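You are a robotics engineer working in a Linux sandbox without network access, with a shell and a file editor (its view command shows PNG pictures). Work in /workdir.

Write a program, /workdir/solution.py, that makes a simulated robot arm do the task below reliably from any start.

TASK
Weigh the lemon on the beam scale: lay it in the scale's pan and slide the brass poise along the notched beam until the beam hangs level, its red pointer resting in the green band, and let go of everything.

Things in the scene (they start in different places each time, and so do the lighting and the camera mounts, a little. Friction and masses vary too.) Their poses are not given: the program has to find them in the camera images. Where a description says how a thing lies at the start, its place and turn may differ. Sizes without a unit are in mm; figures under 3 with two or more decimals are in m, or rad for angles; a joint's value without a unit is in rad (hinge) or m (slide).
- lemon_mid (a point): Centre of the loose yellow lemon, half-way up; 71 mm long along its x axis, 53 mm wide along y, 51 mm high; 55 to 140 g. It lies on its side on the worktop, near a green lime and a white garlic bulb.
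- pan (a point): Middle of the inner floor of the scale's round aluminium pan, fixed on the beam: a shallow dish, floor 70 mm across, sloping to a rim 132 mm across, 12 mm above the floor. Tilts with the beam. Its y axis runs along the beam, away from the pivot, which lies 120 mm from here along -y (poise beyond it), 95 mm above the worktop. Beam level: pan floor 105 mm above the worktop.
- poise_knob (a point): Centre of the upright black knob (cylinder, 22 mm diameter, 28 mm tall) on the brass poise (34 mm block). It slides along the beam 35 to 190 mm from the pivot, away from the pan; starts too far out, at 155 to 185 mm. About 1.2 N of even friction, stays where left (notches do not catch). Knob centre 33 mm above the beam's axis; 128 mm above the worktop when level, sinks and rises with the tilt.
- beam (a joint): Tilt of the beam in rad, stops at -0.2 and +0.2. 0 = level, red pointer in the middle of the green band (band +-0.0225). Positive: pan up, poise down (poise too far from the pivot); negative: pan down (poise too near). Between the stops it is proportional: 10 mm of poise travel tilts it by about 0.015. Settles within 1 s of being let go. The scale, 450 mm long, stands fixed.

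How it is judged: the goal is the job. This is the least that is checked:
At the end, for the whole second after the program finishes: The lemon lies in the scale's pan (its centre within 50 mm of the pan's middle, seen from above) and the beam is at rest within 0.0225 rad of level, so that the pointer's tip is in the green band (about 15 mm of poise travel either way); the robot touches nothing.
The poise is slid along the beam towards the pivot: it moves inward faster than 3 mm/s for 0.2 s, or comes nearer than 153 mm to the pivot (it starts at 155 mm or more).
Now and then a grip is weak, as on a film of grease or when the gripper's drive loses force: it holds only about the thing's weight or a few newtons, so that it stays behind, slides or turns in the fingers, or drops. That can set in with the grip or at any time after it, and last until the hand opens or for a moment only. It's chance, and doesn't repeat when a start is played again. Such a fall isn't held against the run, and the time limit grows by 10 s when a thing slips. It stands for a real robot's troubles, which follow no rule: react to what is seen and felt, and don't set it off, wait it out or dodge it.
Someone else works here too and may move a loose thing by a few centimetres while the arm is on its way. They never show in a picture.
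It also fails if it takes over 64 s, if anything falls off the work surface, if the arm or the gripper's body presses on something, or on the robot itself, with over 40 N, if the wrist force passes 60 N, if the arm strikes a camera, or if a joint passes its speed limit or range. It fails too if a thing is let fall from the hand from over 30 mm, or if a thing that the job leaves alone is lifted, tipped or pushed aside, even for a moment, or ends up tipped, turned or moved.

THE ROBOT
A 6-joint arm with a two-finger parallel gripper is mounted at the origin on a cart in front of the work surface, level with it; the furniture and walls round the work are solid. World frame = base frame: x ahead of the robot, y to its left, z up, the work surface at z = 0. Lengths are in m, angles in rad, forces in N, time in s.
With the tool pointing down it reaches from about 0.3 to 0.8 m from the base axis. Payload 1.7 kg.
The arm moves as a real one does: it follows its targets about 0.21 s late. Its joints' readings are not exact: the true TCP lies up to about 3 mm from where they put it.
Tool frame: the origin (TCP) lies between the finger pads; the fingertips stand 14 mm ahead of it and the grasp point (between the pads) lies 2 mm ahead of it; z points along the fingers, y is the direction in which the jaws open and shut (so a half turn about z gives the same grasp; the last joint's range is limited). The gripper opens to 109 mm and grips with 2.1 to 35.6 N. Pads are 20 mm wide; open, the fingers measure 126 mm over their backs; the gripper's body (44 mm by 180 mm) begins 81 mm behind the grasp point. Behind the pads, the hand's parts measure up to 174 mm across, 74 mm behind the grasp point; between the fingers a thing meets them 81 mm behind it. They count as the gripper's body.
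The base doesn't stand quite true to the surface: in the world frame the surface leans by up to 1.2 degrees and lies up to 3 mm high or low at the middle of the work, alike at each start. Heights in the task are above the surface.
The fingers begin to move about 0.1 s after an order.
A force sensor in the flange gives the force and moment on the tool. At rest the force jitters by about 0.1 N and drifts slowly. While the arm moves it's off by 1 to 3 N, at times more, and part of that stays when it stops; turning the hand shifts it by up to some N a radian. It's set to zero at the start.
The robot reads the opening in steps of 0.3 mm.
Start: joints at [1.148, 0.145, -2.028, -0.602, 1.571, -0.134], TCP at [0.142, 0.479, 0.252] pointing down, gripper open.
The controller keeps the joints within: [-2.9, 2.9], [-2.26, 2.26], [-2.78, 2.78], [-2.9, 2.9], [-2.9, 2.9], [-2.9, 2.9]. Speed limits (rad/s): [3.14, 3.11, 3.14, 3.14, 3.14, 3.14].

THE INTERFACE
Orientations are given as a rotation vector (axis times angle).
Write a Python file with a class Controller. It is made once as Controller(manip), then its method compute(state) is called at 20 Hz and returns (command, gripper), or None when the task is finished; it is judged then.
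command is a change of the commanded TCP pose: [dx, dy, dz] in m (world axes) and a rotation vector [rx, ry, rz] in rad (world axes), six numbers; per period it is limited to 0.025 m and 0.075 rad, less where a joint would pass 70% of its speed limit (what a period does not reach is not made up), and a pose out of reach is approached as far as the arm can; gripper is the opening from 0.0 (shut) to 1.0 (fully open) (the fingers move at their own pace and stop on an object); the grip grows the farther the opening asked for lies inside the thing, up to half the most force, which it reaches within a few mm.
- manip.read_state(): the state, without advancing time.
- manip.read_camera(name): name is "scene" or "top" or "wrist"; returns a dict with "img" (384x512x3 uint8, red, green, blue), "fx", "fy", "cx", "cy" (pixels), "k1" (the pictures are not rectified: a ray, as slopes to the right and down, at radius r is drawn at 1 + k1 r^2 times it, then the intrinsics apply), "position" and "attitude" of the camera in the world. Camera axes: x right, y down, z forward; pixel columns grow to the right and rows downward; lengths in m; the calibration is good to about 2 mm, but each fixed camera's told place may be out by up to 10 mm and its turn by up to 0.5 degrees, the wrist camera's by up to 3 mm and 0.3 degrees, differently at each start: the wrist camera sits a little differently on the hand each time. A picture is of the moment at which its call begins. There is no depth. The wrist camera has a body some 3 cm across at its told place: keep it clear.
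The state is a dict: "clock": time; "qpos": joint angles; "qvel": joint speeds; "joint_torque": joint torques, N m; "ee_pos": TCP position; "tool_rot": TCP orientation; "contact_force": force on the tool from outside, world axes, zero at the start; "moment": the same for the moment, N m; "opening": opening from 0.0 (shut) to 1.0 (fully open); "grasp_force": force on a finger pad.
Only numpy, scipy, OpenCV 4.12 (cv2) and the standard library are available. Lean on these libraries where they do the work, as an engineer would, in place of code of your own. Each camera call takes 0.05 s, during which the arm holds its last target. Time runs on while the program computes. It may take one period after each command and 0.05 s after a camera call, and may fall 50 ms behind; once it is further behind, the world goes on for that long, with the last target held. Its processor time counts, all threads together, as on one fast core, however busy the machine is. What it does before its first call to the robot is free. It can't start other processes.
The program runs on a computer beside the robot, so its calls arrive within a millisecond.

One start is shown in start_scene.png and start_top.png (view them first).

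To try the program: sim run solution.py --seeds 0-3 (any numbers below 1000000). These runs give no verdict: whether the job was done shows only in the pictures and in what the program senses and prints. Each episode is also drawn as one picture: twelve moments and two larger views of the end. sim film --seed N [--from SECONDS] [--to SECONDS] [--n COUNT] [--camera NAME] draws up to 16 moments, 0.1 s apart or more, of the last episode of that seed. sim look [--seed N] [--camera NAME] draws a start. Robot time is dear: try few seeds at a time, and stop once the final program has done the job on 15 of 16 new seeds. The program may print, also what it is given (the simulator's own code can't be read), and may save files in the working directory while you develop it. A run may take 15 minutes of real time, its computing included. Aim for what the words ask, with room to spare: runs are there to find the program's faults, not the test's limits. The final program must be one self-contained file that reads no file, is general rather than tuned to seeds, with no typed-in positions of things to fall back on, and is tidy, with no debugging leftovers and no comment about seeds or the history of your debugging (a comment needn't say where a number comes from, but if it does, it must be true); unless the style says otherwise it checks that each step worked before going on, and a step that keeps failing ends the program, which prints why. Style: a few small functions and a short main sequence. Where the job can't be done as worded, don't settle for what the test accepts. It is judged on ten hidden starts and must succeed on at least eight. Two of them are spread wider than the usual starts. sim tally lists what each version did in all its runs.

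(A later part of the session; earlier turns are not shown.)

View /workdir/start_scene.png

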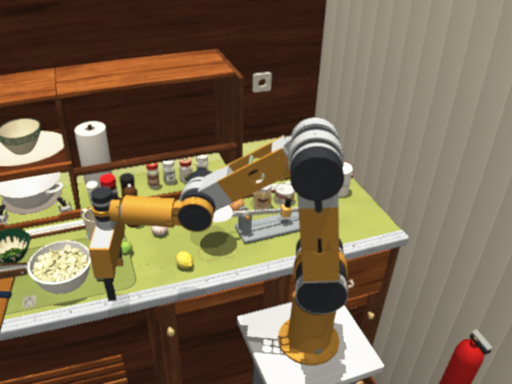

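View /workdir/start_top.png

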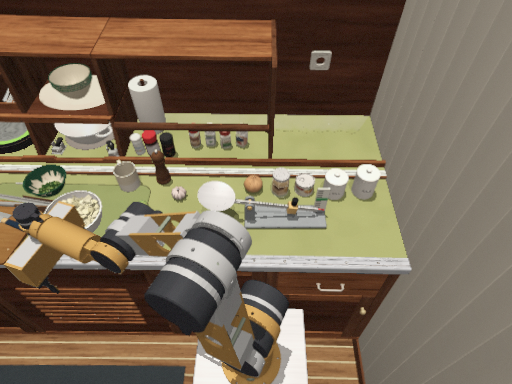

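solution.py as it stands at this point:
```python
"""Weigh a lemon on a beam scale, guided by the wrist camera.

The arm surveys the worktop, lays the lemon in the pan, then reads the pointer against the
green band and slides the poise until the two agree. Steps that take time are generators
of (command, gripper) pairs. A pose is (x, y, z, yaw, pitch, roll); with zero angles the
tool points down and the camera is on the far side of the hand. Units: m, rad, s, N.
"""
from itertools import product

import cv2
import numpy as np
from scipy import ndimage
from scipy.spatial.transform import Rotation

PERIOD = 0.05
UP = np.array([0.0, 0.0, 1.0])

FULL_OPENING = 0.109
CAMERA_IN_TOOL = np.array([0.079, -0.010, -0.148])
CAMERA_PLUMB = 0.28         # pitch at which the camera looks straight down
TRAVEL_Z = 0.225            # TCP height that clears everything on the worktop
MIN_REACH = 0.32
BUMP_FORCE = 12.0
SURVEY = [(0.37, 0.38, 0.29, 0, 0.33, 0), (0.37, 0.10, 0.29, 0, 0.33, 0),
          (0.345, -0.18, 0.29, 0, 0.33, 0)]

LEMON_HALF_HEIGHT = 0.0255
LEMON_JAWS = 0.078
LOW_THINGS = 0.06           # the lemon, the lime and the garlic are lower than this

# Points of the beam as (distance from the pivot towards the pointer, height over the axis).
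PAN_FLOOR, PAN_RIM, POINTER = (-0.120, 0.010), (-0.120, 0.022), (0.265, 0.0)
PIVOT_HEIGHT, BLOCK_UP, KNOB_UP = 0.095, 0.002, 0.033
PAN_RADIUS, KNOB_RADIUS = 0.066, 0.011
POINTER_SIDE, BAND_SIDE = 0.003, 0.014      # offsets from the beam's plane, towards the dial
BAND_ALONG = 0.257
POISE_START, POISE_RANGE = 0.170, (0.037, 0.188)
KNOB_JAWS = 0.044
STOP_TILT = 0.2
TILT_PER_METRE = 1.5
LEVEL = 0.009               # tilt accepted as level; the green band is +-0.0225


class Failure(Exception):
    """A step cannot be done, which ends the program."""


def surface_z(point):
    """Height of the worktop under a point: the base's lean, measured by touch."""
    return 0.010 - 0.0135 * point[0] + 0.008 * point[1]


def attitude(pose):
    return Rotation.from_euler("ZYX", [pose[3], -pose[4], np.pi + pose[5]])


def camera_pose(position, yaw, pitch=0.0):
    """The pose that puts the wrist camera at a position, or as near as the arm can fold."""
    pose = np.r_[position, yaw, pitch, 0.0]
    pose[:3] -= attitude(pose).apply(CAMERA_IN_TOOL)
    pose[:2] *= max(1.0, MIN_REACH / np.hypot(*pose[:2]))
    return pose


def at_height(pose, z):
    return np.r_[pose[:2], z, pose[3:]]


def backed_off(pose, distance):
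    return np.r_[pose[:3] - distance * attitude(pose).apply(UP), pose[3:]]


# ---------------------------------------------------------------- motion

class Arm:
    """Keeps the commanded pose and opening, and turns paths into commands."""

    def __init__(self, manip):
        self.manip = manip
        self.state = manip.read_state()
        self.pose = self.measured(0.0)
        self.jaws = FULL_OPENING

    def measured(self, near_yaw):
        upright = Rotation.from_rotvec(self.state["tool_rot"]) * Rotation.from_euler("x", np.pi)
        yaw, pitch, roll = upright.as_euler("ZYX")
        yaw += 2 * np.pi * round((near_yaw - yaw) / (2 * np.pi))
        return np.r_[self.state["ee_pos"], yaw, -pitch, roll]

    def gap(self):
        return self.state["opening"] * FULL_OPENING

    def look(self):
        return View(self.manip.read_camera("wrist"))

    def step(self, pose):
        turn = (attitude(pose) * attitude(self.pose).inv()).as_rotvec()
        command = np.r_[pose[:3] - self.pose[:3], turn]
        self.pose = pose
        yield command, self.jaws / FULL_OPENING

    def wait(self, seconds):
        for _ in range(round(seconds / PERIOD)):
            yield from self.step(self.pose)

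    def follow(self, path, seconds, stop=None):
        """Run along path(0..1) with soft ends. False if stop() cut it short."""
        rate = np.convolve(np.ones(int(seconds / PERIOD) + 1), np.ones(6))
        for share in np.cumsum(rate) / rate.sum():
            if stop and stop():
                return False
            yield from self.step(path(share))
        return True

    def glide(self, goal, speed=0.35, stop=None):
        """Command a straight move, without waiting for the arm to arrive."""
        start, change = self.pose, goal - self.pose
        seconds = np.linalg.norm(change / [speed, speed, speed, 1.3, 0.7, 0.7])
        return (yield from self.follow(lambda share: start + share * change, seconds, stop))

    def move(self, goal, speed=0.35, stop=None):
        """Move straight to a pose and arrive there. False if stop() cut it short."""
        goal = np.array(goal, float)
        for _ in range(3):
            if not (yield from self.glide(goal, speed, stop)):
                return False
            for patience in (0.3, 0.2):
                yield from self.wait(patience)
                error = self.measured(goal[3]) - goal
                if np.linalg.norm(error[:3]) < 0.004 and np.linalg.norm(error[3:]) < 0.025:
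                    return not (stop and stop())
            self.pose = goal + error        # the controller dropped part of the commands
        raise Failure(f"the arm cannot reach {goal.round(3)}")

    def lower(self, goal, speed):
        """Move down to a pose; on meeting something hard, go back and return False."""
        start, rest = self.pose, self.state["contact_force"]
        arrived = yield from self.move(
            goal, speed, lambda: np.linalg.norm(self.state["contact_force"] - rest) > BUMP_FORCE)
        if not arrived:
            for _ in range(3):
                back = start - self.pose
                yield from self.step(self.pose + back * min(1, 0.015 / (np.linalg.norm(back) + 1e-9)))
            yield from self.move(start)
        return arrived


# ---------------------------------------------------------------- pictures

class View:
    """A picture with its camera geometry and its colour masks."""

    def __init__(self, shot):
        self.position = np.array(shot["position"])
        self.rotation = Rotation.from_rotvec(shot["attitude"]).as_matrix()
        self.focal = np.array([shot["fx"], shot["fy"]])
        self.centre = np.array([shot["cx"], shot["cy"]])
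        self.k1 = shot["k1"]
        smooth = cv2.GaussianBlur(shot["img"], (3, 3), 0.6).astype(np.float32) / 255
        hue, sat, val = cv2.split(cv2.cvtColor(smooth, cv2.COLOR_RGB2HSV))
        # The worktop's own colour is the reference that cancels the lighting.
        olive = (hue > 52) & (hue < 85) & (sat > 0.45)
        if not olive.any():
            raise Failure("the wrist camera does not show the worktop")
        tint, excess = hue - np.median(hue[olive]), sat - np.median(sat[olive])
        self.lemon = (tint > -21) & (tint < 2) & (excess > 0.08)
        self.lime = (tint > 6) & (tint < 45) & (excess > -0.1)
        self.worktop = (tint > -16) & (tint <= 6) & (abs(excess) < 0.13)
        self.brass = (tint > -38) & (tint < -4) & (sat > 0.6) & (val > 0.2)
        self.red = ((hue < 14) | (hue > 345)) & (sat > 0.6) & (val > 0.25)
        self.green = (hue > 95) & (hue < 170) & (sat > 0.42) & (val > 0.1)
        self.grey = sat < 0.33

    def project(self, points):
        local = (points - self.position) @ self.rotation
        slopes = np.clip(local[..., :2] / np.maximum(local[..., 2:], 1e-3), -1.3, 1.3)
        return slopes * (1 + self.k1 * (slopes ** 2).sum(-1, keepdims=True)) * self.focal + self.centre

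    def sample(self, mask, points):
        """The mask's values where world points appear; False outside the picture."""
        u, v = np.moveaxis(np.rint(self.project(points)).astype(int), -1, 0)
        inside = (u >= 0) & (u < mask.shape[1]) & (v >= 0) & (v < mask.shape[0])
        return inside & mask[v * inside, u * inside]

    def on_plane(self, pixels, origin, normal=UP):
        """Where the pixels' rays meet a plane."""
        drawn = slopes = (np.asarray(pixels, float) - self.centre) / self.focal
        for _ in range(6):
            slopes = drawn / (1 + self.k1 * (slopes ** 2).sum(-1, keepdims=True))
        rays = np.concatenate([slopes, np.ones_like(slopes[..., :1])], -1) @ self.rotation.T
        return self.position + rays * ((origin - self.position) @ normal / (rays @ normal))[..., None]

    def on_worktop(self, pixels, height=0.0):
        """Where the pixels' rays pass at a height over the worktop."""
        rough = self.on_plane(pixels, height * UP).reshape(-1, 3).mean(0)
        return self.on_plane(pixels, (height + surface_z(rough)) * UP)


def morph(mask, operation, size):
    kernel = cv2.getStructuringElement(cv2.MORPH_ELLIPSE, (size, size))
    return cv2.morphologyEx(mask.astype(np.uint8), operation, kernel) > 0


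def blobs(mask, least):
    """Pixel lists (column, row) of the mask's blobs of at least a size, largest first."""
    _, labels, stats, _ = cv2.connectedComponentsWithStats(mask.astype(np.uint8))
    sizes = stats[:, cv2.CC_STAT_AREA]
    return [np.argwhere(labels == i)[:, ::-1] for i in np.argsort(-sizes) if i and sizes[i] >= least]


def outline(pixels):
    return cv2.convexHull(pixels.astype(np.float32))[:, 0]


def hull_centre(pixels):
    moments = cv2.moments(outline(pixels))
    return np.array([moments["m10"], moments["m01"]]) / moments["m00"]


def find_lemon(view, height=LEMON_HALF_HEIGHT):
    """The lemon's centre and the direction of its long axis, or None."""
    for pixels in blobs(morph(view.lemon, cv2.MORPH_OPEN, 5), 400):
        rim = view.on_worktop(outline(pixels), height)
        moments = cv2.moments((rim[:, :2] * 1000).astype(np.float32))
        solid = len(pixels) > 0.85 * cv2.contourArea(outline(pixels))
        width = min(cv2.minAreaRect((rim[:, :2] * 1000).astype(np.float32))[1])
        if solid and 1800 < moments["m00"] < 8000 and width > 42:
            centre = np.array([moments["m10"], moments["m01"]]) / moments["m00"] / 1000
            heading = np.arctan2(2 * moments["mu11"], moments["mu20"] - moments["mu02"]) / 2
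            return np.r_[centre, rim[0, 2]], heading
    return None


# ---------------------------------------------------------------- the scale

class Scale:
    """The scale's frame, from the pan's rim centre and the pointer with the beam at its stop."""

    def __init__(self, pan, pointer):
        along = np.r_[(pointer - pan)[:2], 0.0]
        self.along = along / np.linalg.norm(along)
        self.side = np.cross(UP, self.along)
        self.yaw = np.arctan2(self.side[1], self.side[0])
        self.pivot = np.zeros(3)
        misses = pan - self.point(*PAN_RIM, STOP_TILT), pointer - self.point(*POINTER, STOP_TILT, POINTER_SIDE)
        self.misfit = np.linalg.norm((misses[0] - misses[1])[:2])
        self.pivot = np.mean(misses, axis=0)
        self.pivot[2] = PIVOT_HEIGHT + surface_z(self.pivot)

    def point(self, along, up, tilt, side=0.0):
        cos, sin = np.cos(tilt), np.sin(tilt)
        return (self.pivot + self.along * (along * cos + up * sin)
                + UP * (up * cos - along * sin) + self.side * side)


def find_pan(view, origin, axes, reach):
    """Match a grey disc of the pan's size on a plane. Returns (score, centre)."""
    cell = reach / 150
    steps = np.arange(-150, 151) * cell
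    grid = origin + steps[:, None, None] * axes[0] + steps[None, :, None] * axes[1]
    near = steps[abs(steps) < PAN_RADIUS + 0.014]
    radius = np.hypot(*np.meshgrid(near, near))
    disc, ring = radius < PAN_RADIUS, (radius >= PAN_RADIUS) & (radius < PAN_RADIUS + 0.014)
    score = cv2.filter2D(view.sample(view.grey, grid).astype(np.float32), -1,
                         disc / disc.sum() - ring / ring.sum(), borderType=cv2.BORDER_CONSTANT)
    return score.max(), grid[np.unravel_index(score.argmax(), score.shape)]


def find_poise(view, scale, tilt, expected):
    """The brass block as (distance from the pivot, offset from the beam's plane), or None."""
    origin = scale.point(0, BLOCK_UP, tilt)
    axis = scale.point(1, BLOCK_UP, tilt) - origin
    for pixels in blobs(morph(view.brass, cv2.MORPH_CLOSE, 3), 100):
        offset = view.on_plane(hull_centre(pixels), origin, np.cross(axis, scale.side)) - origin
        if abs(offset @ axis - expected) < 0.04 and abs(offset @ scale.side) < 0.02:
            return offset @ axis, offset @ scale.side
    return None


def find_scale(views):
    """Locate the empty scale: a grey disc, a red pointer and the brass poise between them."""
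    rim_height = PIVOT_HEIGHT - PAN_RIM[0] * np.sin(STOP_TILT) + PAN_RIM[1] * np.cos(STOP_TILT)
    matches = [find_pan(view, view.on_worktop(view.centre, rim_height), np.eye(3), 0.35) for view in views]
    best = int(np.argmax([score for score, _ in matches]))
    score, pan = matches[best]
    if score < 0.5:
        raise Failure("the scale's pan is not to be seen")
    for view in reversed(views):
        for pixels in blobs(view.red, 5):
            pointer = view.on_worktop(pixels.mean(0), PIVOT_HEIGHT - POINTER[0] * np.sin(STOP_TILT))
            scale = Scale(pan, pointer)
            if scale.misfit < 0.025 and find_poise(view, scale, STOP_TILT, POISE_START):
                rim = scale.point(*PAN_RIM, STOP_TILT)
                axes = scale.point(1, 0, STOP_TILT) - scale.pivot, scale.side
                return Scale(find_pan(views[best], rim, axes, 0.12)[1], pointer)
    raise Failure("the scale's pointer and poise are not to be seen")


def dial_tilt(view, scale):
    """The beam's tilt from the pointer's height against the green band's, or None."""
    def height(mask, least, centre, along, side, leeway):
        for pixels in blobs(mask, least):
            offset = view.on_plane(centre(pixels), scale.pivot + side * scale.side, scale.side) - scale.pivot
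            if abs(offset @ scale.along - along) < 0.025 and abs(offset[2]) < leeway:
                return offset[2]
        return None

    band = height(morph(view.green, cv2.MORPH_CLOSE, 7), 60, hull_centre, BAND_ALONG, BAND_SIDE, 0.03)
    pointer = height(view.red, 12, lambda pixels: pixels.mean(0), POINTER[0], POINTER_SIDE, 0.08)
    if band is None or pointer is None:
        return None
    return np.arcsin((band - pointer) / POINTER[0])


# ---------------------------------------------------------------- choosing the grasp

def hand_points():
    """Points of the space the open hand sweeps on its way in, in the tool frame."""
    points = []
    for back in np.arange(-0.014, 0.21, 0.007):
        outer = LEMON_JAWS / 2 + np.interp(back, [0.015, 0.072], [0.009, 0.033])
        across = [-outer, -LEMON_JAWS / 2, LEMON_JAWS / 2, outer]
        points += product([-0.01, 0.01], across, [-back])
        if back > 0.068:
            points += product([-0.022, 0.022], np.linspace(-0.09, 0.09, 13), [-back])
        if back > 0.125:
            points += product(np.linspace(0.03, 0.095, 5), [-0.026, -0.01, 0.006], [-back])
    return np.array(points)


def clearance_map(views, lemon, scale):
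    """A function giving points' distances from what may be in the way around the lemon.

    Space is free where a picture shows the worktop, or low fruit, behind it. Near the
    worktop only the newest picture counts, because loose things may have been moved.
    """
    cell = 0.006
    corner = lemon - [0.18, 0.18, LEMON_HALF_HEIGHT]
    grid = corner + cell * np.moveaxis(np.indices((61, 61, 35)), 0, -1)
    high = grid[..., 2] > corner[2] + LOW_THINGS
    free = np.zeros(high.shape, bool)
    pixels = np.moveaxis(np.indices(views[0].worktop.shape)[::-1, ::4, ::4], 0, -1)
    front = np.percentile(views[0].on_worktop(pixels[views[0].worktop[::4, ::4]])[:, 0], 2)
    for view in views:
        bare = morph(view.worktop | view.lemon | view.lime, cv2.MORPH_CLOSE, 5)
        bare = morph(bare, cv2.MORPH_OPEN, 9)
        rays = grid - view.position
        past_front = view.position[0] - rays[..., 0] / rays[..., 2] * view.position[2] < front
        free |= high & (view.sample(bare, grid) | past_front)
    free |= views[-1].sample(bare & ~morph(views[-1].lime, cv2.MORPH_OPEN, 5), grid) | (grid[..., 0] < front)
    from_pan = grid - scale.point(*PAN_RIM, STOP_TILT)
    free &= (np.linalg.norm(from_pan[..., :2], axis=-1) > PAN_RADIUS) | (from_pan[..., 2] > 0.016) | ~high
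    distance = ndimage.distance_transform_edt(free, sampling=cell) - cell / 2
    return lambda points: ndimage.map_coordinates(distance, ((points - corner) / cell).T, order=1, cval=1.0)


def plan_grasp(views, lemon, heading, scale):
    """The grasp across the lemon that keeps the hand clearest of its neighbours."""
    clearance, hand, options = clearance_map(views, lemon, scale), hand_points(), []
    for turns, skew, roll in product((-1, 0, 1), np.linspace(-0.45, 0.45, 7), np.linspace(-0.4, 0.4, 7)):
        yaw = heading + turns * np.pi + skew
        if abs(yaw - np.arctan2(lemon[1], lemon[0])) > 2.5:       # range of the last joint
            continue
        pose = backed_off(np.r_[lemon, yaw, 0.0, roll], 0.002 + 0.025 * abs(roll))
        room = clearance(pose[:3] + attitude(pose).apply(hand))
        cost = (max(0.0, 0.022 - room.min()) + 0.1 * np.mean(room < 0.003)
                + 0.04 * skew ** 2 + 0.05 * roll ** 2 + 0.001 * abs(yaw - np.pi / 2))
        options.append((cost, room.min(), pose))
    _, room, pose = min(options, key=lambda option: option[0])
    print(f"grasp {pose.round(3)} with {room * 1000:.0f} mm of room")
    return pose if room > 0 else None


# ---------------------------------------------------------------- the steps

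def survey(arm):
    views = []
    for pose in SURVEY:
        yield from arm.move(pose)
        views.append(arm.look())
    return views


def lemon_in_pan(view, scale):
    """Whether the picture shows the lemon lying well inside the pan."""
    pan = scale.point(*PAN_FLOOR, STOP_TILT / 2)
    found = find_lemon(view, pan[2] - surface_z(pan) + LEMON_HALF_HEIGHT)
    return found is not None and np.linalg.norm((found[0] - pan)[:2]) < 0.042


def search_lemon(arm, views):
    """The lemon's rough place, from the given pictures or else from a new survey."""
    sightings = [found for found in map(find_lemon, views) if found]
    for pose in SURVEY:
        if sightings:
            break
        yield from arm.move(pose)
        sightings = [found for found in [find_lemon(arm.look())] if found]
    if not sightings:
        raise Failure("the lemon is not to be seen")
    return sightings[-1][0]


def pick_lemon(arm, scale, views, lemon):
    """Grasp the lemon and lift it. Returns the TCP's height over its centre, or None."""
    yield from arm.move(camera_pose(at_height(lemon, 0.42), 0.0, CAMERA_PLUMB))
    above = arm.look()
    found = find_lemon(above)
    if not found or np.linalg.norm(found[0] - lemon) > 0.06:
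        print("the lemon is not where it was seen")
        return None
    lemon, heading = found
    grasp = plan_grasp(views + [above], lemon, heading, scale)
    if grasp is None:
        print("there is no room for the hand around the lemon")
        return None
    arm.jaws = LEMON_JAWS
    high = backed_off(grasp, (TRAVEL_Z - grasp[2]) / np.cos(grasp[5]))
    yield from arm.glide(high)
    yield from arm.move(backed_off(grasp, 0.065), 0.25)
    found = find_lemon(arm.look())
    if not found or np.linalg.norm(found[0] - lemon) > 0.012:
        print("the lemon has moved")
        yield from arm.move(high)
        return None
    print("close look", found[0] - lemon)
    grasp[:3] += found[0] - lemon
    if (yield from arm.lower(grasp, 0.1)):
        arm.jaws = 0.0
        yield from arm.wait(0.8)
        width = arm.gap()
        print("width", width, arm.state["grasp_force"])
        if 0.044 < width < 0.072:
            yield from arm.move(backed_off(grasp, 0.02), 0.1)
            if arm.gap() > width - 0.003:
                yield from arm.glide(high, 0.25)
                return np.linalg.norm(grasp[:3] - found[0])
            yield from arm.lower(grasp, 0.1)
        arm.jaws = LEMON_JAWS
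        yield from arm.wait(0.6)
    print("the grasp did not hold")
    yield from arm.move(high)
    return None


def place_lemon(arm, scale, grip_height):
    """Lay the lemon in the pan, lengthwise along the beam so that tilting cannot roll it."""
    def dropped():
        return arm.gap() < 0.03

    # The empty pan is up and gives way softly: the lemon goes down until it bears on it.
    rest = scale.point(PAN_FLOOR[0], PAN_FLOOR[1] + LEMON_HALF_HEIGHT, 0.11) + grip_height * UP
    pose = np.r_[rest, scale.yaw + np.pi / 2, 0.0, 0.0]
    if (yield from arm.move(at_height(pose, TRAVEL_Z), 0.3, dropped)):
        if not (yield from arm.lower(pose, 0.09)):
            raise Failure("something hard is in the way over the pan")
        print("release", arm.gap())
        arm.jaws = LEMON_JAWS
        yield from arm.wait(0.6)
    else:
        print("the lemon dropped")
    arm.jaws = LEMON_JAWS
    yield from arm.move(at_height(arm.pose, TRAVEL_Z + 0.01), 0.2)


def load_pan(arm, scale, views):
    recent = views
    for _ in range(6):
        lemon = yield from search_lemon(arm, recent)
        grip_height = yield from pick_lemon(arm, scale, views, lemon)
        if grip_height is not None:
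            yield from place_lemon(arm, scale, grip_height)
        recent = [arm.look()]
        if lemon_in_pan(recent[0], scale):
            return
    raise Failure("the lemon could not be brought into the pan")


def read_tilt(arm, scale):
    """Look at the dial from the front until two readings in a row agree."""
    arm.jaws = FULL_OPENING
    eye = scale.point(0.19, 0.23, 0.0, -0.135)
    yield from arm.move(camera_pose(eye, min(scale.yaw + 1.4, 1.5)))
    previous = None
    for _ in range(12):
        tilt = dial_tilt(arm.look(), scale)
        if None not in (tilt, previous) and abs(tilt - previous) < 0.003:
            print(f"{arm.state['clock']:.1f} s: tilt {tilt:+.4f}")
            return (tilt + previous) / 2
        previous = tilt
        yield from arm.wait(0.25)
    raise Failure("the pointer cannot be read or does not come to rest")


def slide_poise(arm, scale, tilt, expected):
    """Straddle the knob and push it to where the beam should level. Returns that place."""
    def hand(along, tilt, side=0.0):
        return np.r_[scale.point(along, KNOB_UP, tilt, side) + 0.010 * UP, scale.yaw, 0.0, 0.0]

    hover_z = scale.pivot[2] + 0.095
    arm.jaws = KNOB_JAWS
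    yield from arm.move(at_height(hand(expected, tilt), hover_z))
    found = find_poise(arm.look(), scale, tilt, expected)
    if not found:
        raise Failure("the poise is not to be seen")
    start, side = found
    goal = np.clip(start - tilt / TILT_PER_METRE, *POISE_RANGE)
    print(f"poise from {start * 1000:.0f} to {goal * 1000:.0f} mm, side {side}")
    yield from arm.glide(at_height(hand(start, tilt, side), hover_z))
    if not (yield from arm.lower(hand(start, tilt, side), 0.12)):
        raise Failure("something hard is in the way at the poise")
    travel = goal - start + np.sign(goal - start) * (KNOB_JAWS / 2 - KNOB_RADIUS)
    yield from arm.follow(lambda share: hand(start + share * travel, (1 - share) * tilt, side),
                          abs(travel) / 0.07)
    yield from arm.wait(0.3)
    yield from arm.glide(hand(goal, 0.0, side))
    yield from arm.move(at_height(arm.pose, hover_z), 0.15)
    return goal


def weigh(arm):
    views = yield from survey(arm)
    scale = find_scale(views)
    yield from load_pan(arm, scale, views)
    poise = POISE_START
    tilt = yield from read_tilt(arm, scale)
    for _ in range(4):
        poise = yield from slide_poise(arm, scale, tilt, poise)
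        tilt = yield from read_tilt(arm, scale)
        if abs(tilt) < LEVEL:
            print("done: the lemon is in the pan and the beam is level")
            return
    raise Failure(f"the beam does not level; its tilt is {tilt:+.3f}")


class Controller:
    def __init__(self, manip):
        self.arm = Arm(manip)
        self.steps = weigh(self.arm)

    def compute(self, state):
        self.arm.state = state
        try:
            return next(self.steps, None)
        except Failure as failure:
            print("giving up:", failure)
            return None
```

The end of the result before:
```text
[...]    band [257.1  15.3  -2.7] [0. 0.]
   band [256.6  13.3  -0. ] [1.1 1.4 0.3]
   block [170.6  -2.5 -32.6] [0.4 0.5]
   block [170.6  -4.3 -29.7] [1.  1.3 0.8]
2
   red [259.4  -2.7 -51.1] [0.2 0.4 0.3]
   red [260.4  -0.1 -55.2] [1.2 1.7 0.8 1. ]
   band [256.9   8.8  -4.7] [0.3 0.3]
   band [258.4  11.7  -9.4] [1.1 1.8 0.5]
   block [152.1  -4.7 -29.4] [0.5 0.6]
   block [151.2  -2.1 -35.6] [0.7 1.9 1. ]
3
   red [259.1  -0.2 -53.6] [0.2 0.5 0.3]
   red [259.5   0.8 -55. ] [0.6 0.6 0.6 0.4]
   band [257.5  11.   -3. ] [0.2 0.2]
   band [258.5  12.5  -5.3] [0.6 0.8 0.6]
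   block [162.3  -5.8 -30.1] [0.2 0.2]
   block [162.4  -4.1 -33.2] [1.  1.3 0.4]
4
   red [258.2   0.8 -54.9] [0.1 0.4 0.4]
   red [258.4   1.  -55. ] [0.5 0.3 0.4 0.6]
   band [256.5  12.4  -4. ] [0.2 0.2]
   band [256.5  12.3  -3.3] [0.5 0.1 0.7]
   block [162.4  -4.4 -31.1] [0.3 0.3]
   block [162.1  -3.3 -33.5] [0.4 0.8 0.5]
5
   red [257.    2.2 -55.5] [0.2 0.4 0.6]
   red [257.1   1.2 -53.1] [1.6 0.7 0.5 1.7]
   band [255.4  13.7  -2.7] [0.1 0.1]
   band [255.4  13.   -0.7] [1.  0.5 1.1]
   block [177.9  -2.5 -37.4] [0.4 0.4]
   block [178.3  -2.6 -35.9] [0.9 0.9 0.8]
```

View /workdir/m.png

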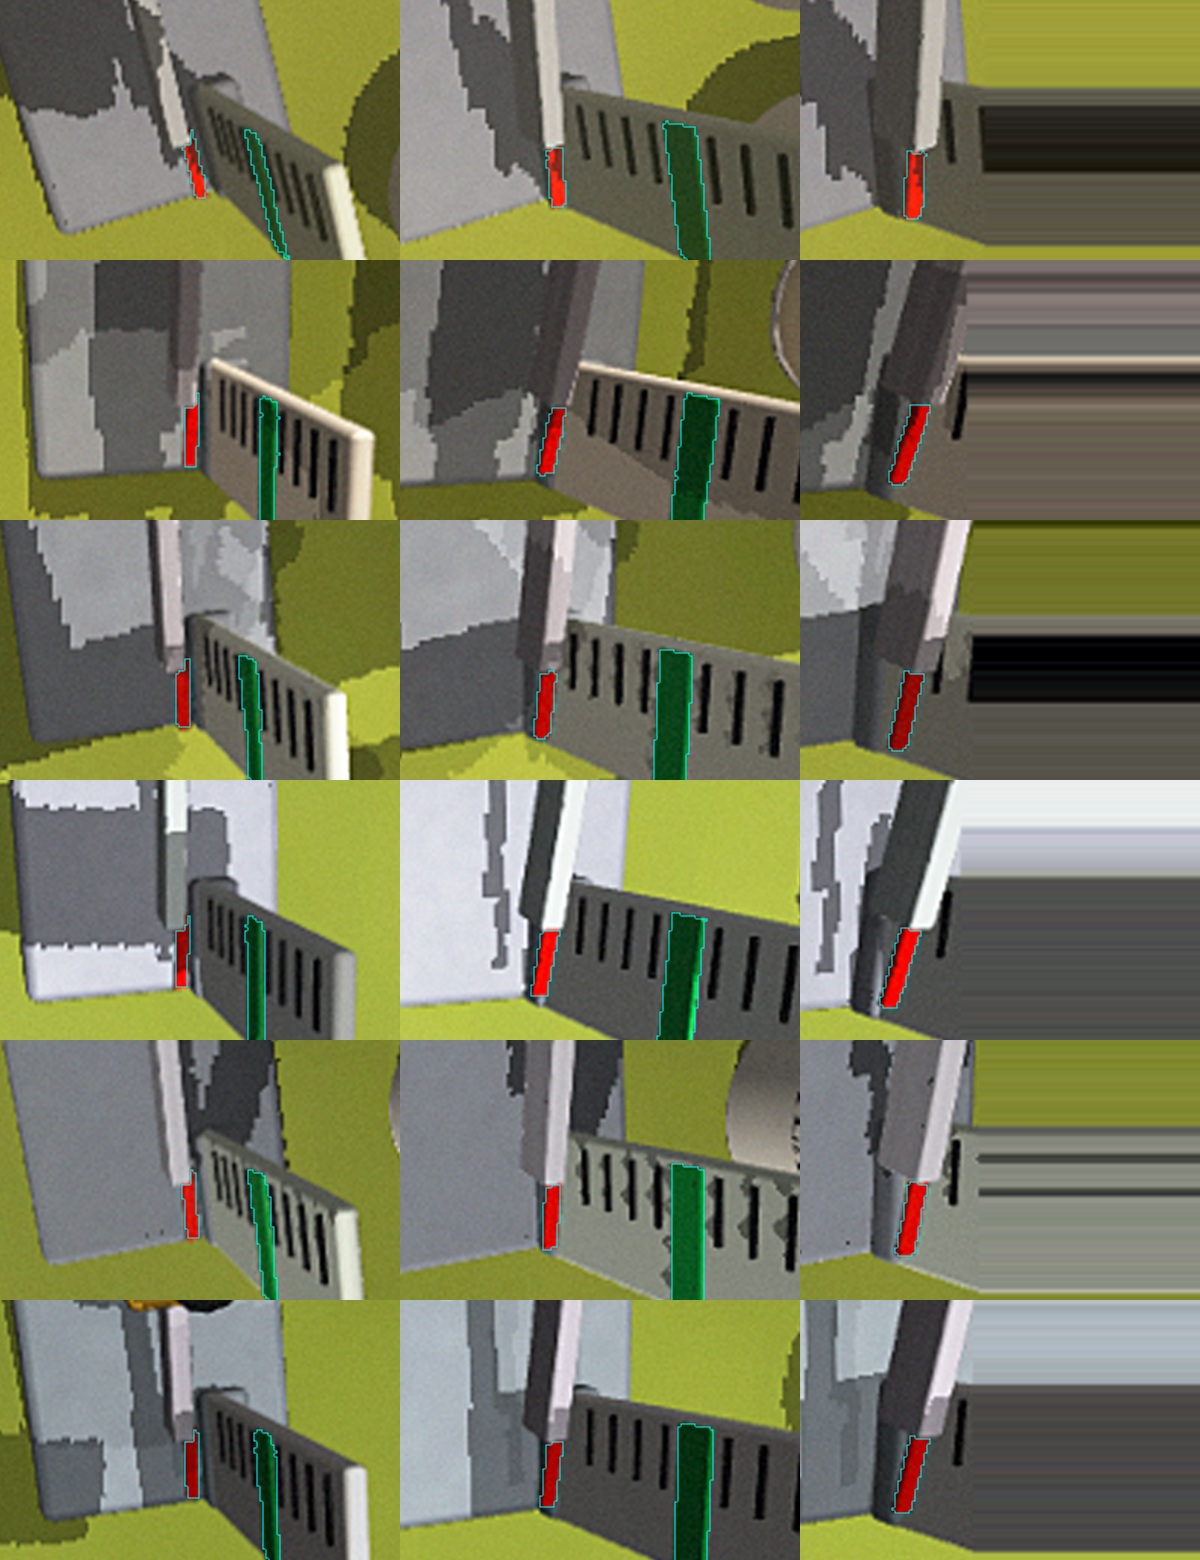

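```bash
cd /workdir; python3 - <<'E'
s=open('solution.py').read()
s=s.replace("POINTER_SIDE, BAND_SIDE = 0.003, 0.014      #","POINTER_SIDE, BAND_SIDE = 0.004, 0.0156     #")
s=s.replace('''the base's lean, measured by touch."""
    return 0.010 -''','''the base's lean, as measured."""
    return 0.008 -''')
s=s.replace('''        along = np.r_[(pointer - pan)[:2], 0.0]
        self.along = along / np.linalg.norm(along)
        self.side = np.cross(UP, self.along)
        self.yaw = np.arctan2(self.side[1], self.side[0])
''','''        x, y, _ = pointer - pan
        self.yaw = np.arctan2(x, -y) - POINTER_SIDE / np.hypot(x, y)
        self.side = np.array([np.cos(self.yaw), np.sin(self.yaw), 0.0])
        self.along = np.cross(self.side, UP)
''')
open('solution.py','w').write(s)
E
cat > hook.py <<'E'

import pickle,os
np.set_printoptions(precision=4,suppress=True,linewidth=170)
_C=Controller
class Controller(_C):
    def __init__(s,m):
        s.shots=[];s.log=[]
        class M:
            read_state=staticmethod(m.read_state)
            def read_camera(_,n):
                c=m.read_camera(n);s.shots.append((s.arm.state['clock'],c));return c
        super().__init__(M())
    def compute(s,st):
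        s.log.append((st,s.arm.pose,s.arm.jaws));r=None
        try:
            r=super().compute(st);return r
        finally:
            if r is None:
                n=len([f for f in os.listdir('d') if f.startswith('r')]);print('log',n)
                pickle.dump((s.shots,s.log),open(f'd/r{n}.pkl','wb'))
E
cat > sheet.py <<'E'
import sys,pickle,cv2,numpy as np
im=[]
for n in sys.argv[1:]:
  for t,c in pickle.load(open(f'd/r{n}.pkl','rb'))[0][3:]:
    a=c['img'][...,::-1].copy();cv2.putText(a,f'{n}: {t:.1f}',(5,375),0,.7,(255,255,255),2);im.append(a)
while len(im)%4:im.append(im[0]*0)
cv2.imwrite('m.png',cv2.resize(np.vstack([np.hstack(im[i:i+4]) for i in range(0,len(im),4)]),None,fx=.85,fy=.85,interpolation=cv2.INTER_AREA))
E
cat solution.py hook.py > dev.py; sim run dev.py --seeds 1; python3 sheet.py 0
```

View /workdir/m.png

```text
seed 1: ran (39.85 s)
  peaks (forces smoothed over 0.04 s; joint_speed as a share of its limit): {'wrist_N': 3.34, 'joint_speed': 0.46}
  printed:
    grasp [ 0.534  0.483  0.035  2.667  0.    -0.133] with 4 mm of room
    close look [ 0.0019 -0.0049 -0.    ]
    width 0.050501930501930505 17.800119659659686
    release 0.050501930501930505
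    22.4 s: tilt +0.1164
    poise from 162 to 84 mm, side 0.001750391590920053
    30.9 s: tilt -0.0164
    poise from 81 to 92 mm, side -0.0007362477356559292
    38.5 s: tilt -0.0037
    done: the lemon is in the pan and the beam is level
    log 0
seed 1 drawn, picture: /workdir/pics/film_9_1.png
1 run
```

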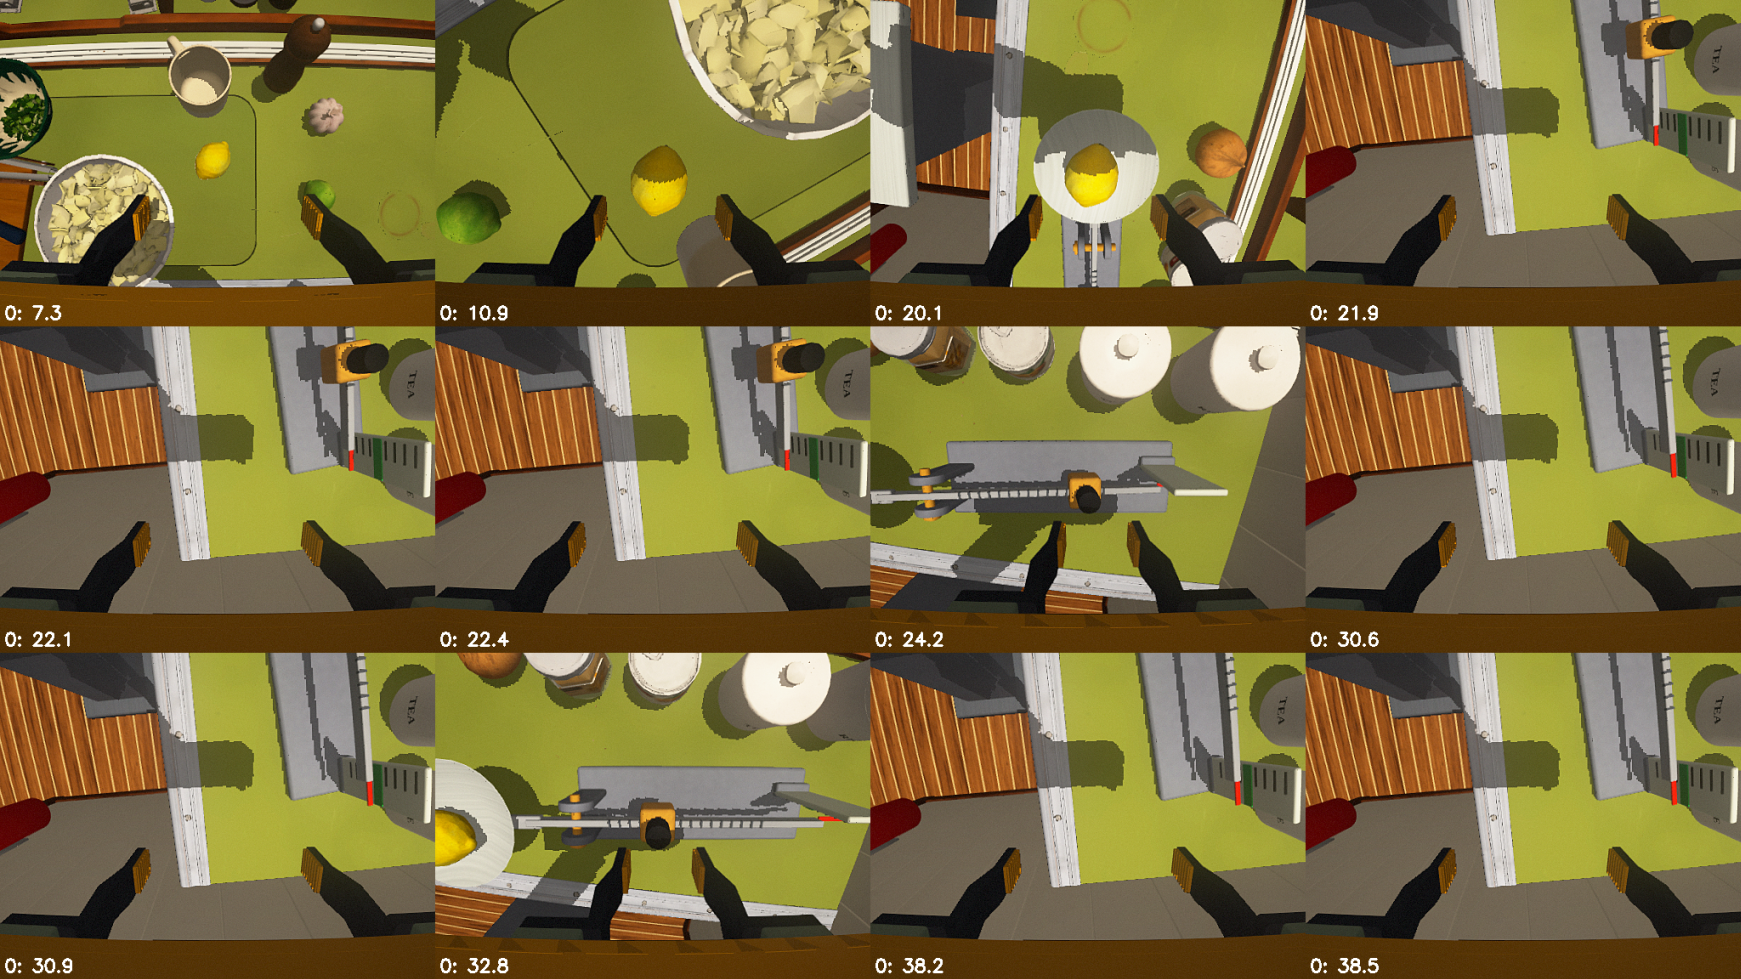

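```bash
cd /workdir; cat > cm.py <<'E'
import pickle,sys
from solution import *
rows=[]
for n in sys.argv[1:]:
  S=pickle.load(open(f'd/r{n}.pkl','rb'))[0];V=[View(c) for t,c in S[:4]];sc=find_scale(V[:3]);l,h=find_lemon(V[3])
  f=clearance_map(V,l,sc);g=plan_grasp(V,l,h,sc)
  X,Y=np.meshgrid(l[0]+np.linspace(.18,-.18,300),l[1]+np.linspace(.18,-.18,300),indexing='ij')
  H=g[:3]+attitude(g).apply(hand_points()) if g is not None else np.zeros((0,3));im=[]
  for z in(.03,.075,.11,.15,.19):
    d=f(np.stack([X,Y,X*0+z],-1).reshape(-1,3)).reshape(300,300);a=cv2.cvtColor(np.clip(d*8000,0,255).astype(np.uint8),8)
    for p in H[abs(H[:,2]-z)<.006]:cv2.circle(a,(int((l[1]+.18-p[1])/.0012),int((l[0]+.18-p[0])/.0012)),1,(0,0,255),-1)
    im.append(a)
  u=V[3].project(np.stack([X,Y,X*0+.05],-1)).astype(np.float32)
  im.append(cv2.remap(S[3][1]['img'][...,::-1].copy(),u[...,0],u[...,1],1));rows.append(np.hstack(im))
cv2.imwrite('m.png',np.vstack(rows))
E
python3 cm.py 0; sim film --seed 1 --from 24 --to 29.5 --n 12 --camera wrist
```

View /workdir/m.png

```text
grasp [ 0.534  0.483  0.035  2.667  0.    -0.133] with 4 mm of room
picture: /workdir/pics/part_0_1.png
```

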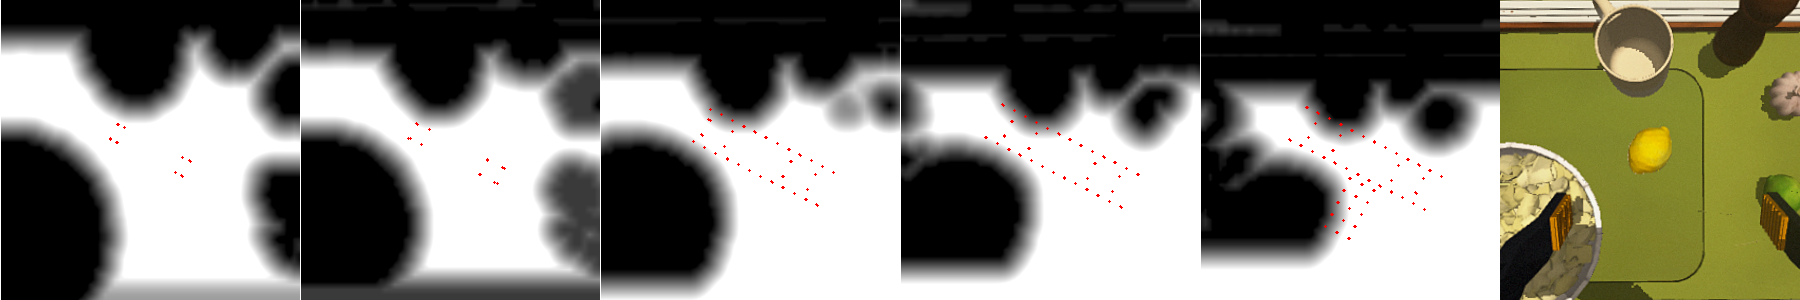

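View /workdir/pics/part_0_1.png

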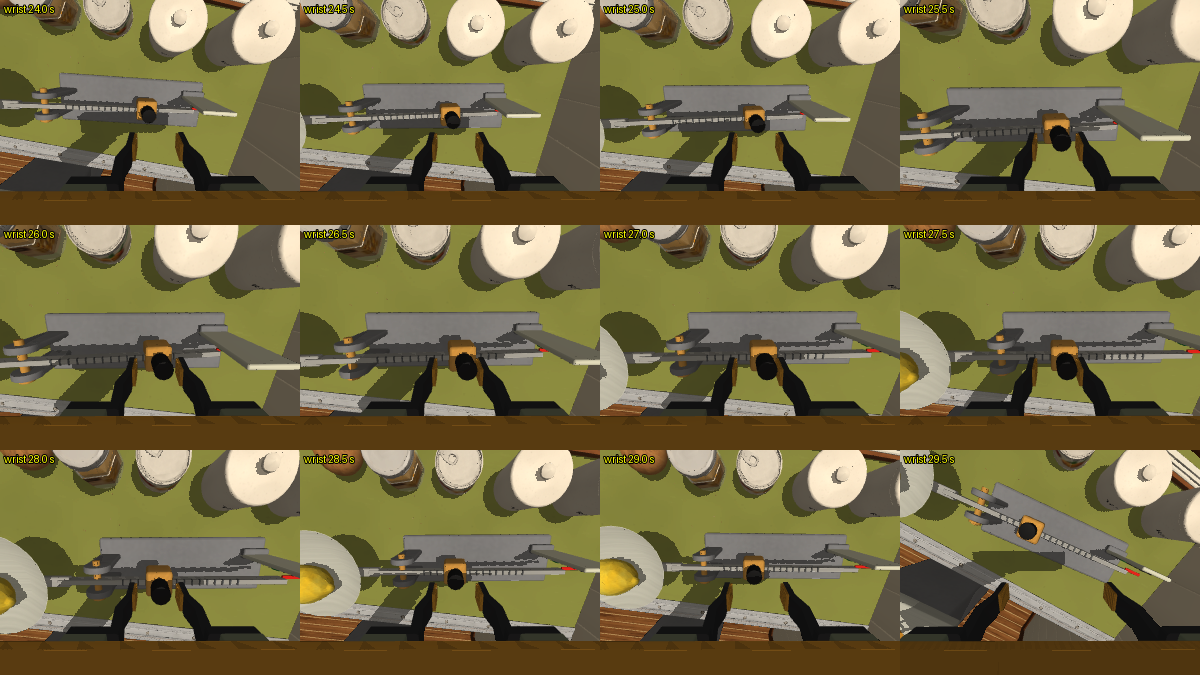

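```bash
cd /workdir; sed -i 's/TILT_PER_METRE = 1.5/TILT_PER_METRE = 1.58/' solution.py; cat solution.py hook.py > dev.py; for s in 6 12 23 9 7; do sim run dev.py --seeds $s; done; python3 cm.py 1 2 3 4 5
```

View /workdir/m.png

```text
seed 6: ran (12.1 s)
  peaks (forces smoothed over 0.04 s; joint_speed as a share of its limit): {'wrist_N': 0.94, 'joint_speed': 0.35}
  printed:
    grasp [ 0.584  0.405  0.037  1.99   0.    -0.267] with -3 mm of room
    there is no room for the hand around the lemon
    grasp [ 0.584  0.405  0.037  2.016  0.    -0.267] with -3 mm of room
    there is no room for the hand around the lemon
    grasp [ 0.584  0.405  0.037  1.999  0.    -0.267] with -3 mm of room
    there is no room for the hand around the lemon
    grasp [ 0.584  0.405  0.037  2.006  0.    -0.267] with -3 mm of room
    there is no room for the hand around the lemon
    grasp [ 0.584  0.405  0.037  1.988  0.    -0.267] with -3 mm of room
    there is no room for the hand around the lemon
    grasp [ 0.584  0.405  0.037  1.989  0.    -0.267] with -3 mm of room
    there is no room for the hand around the lemon
    giving up: the lemon could not be brought into the pan
    log 1
seed 6 drawn, picture: /workdir/pics/film_10_6.png
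1 run
seed 12: ran (11.6 s)
  peaks (forces smoothed over 0.04 s; joint_speed as a share of its limit): {'wrist_N': 0.91, 'joint_speed': 0.35}
  printed:
    grasp [ 0.647  0.197  0.035  0.638  0.    -0.267] with -3 mm of room
    there is no room for the hand around the lemon
    grasp [ 0.647  0.197  0.035  0.493  0.    -0.267] with -3 mm of room
    there is no room for the hand around the lemon
    grasp [ 0.647  0.197  0.035  0.485  0.    -0.267] with -3 mm of room
    there is no room for the hand around the lemon
    grasp [ 0.647  0.197  0.035  0.486  0.    -0.267] with -3 mm of room
    there is no room for the hand around the lemon
    grasp [ 0.647  0.197  0.035  0.493  0.    -0.267] with -3 mm of room
    there is no room for the hand around the lemon
    grasp [ 0.647  0.197  0.035  0.485  0.    -0.267] with -3 mm of room
    there is no room for the hand around the lemon
    giving up: the lemon could not be brought into the pan
    log 2
seed 12 drawn, picture: /workdir/pics/film_11_12.png
1 run
seed 23: ran (12.0 s)
  peaks (forces smoothed over 0.04 s; joint_speed as a share of its limit): {'wrist_N': 0.95, 'joint_speed': 0.35}; upsets: ['lemon was moved 27 mm at 6.5 s']
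  printed:
    grasp [ 0.603  0.37   0.034  0.541  0.    -0.133] with -3 mm of room
    there is no room for the hand around the lemon
    grasp [0.603 0.37  0.03  0.406 0.    0.   ] with -3 mm of room
    there is no room for the hand around the lemon
    grasp [0.603 0.369 0.03  0.395 0.    0.   ] with -3 mm of room
    there is no room for the hand around the lemon
    grasp [0.603 0.37  0.03  0.405 0.    0.   ] with -3 mm of room
    there is no room for the hand around the lemon
    grasp [0.603 0.37  0.03  0.395 0.    0.   ] with -3 mm of room
    there is no room for the hand around the lemon
    grasp [0.603 0.369 0.03  0.387 0.    0.   ] with -3 mm of room
    there is no room for the hand around the lemon
    giving up: the lemon could not be brought into the pan
    log 3
seed 23 drawn, picture: /workdir/pics/film_12_23.png
1 run
seed 9: ran (44.5 s)
  peaks (forces smoothed over 0.04 s; joint_speed as a share of its limit): {'wrist_N': 2.91, 'joint_speed': 0.47}; upsets: ['lemon was moved 22 mm at 10.1 s']
  printed:
    grasp [ 0.521  0.492  0.039 -1.569  0.     0.267] with -1 mm of room
    there is no room for the hand around the lemon
    grasp [ 0.521  0.492  0.039 -1.557  0.     0.267] with 4 mm of room
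    the lemon has moved
    grasp [ 0.502  0.481  0.039 -1.541  0.     0.267] with 7 mm of room
    close look [-0.0009  0.0033  0.0001]
    width 0.052080115830115827 17.800558959133923
    release 0.052080115830115827
    the lemon is not where it was seen
    34.5 s: tilt +0.1316
    poise from 174 to 92 mm, side 0.001025749502731271
    43.1 s: tilt +0.0004
    done: the lemon is in the pan and the beam is level
    log 4
seed 9 drawn, picture: /workdir/pics/film_13_9.png
1 run
seed 7: ran (11.4 s)
  peaks (forces smoothed over 0.04 s; joint_speed as a share of its limit): {'wrist_N': 1.01, 'joint_speed': 0.36}
  printed:
    grasp [ 0.444  0.218  0.038  1.107  0.    -0.267] with -3 mm of room
    there is no room for the hand around the lemon
    grasp [ 0.444  0.218  0.038  1.091  0.    -0.267] with -3 mm of room
    there is no room for the hand around the lemon
    grasp [ 0.445  0.218  0.038  1.091  0.    -0.267] with -3 mm of room
    there is no room for the hand around the lemon
    grasp [ 0.444  0.218  0.038  1.101  0.    -0.267] with -3 mm of room
    there is no room for the hand around the lemon
    grasp [ 0.445  0.218  0.038  1.095  0.    -0.267] with -3 mm of room
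    there is no room for the hand around the lemon
    grasp [ 0.444  0.218  0.038  1.089  0.    -0.267] with -3 mm of room
    there is no room for the hand around the lemon
    giving up: the lemon could not be brought into the pan
    log 5
seed 7 drawn, picture: /workdir/pics/film_14_7.png
1 run
grasp [ 0.584  0.405  0.037  1.99   0.    -0.267] with -3 mm of room
grasp [ 0.647  0.197  0.035  0.638  0.    -0.267] with -3 mm of room
grasp [ 0.603  0.37   0.034  0.541  0.    -0.133] with -3 mm of room
grasp [ 0.521  0.492  0.039 -1.569  0.     0.267] with -1 mm of room
grasp [ 0.444  0.218  0.038  1.107  0.    -0.267] with -3 mm of room
```

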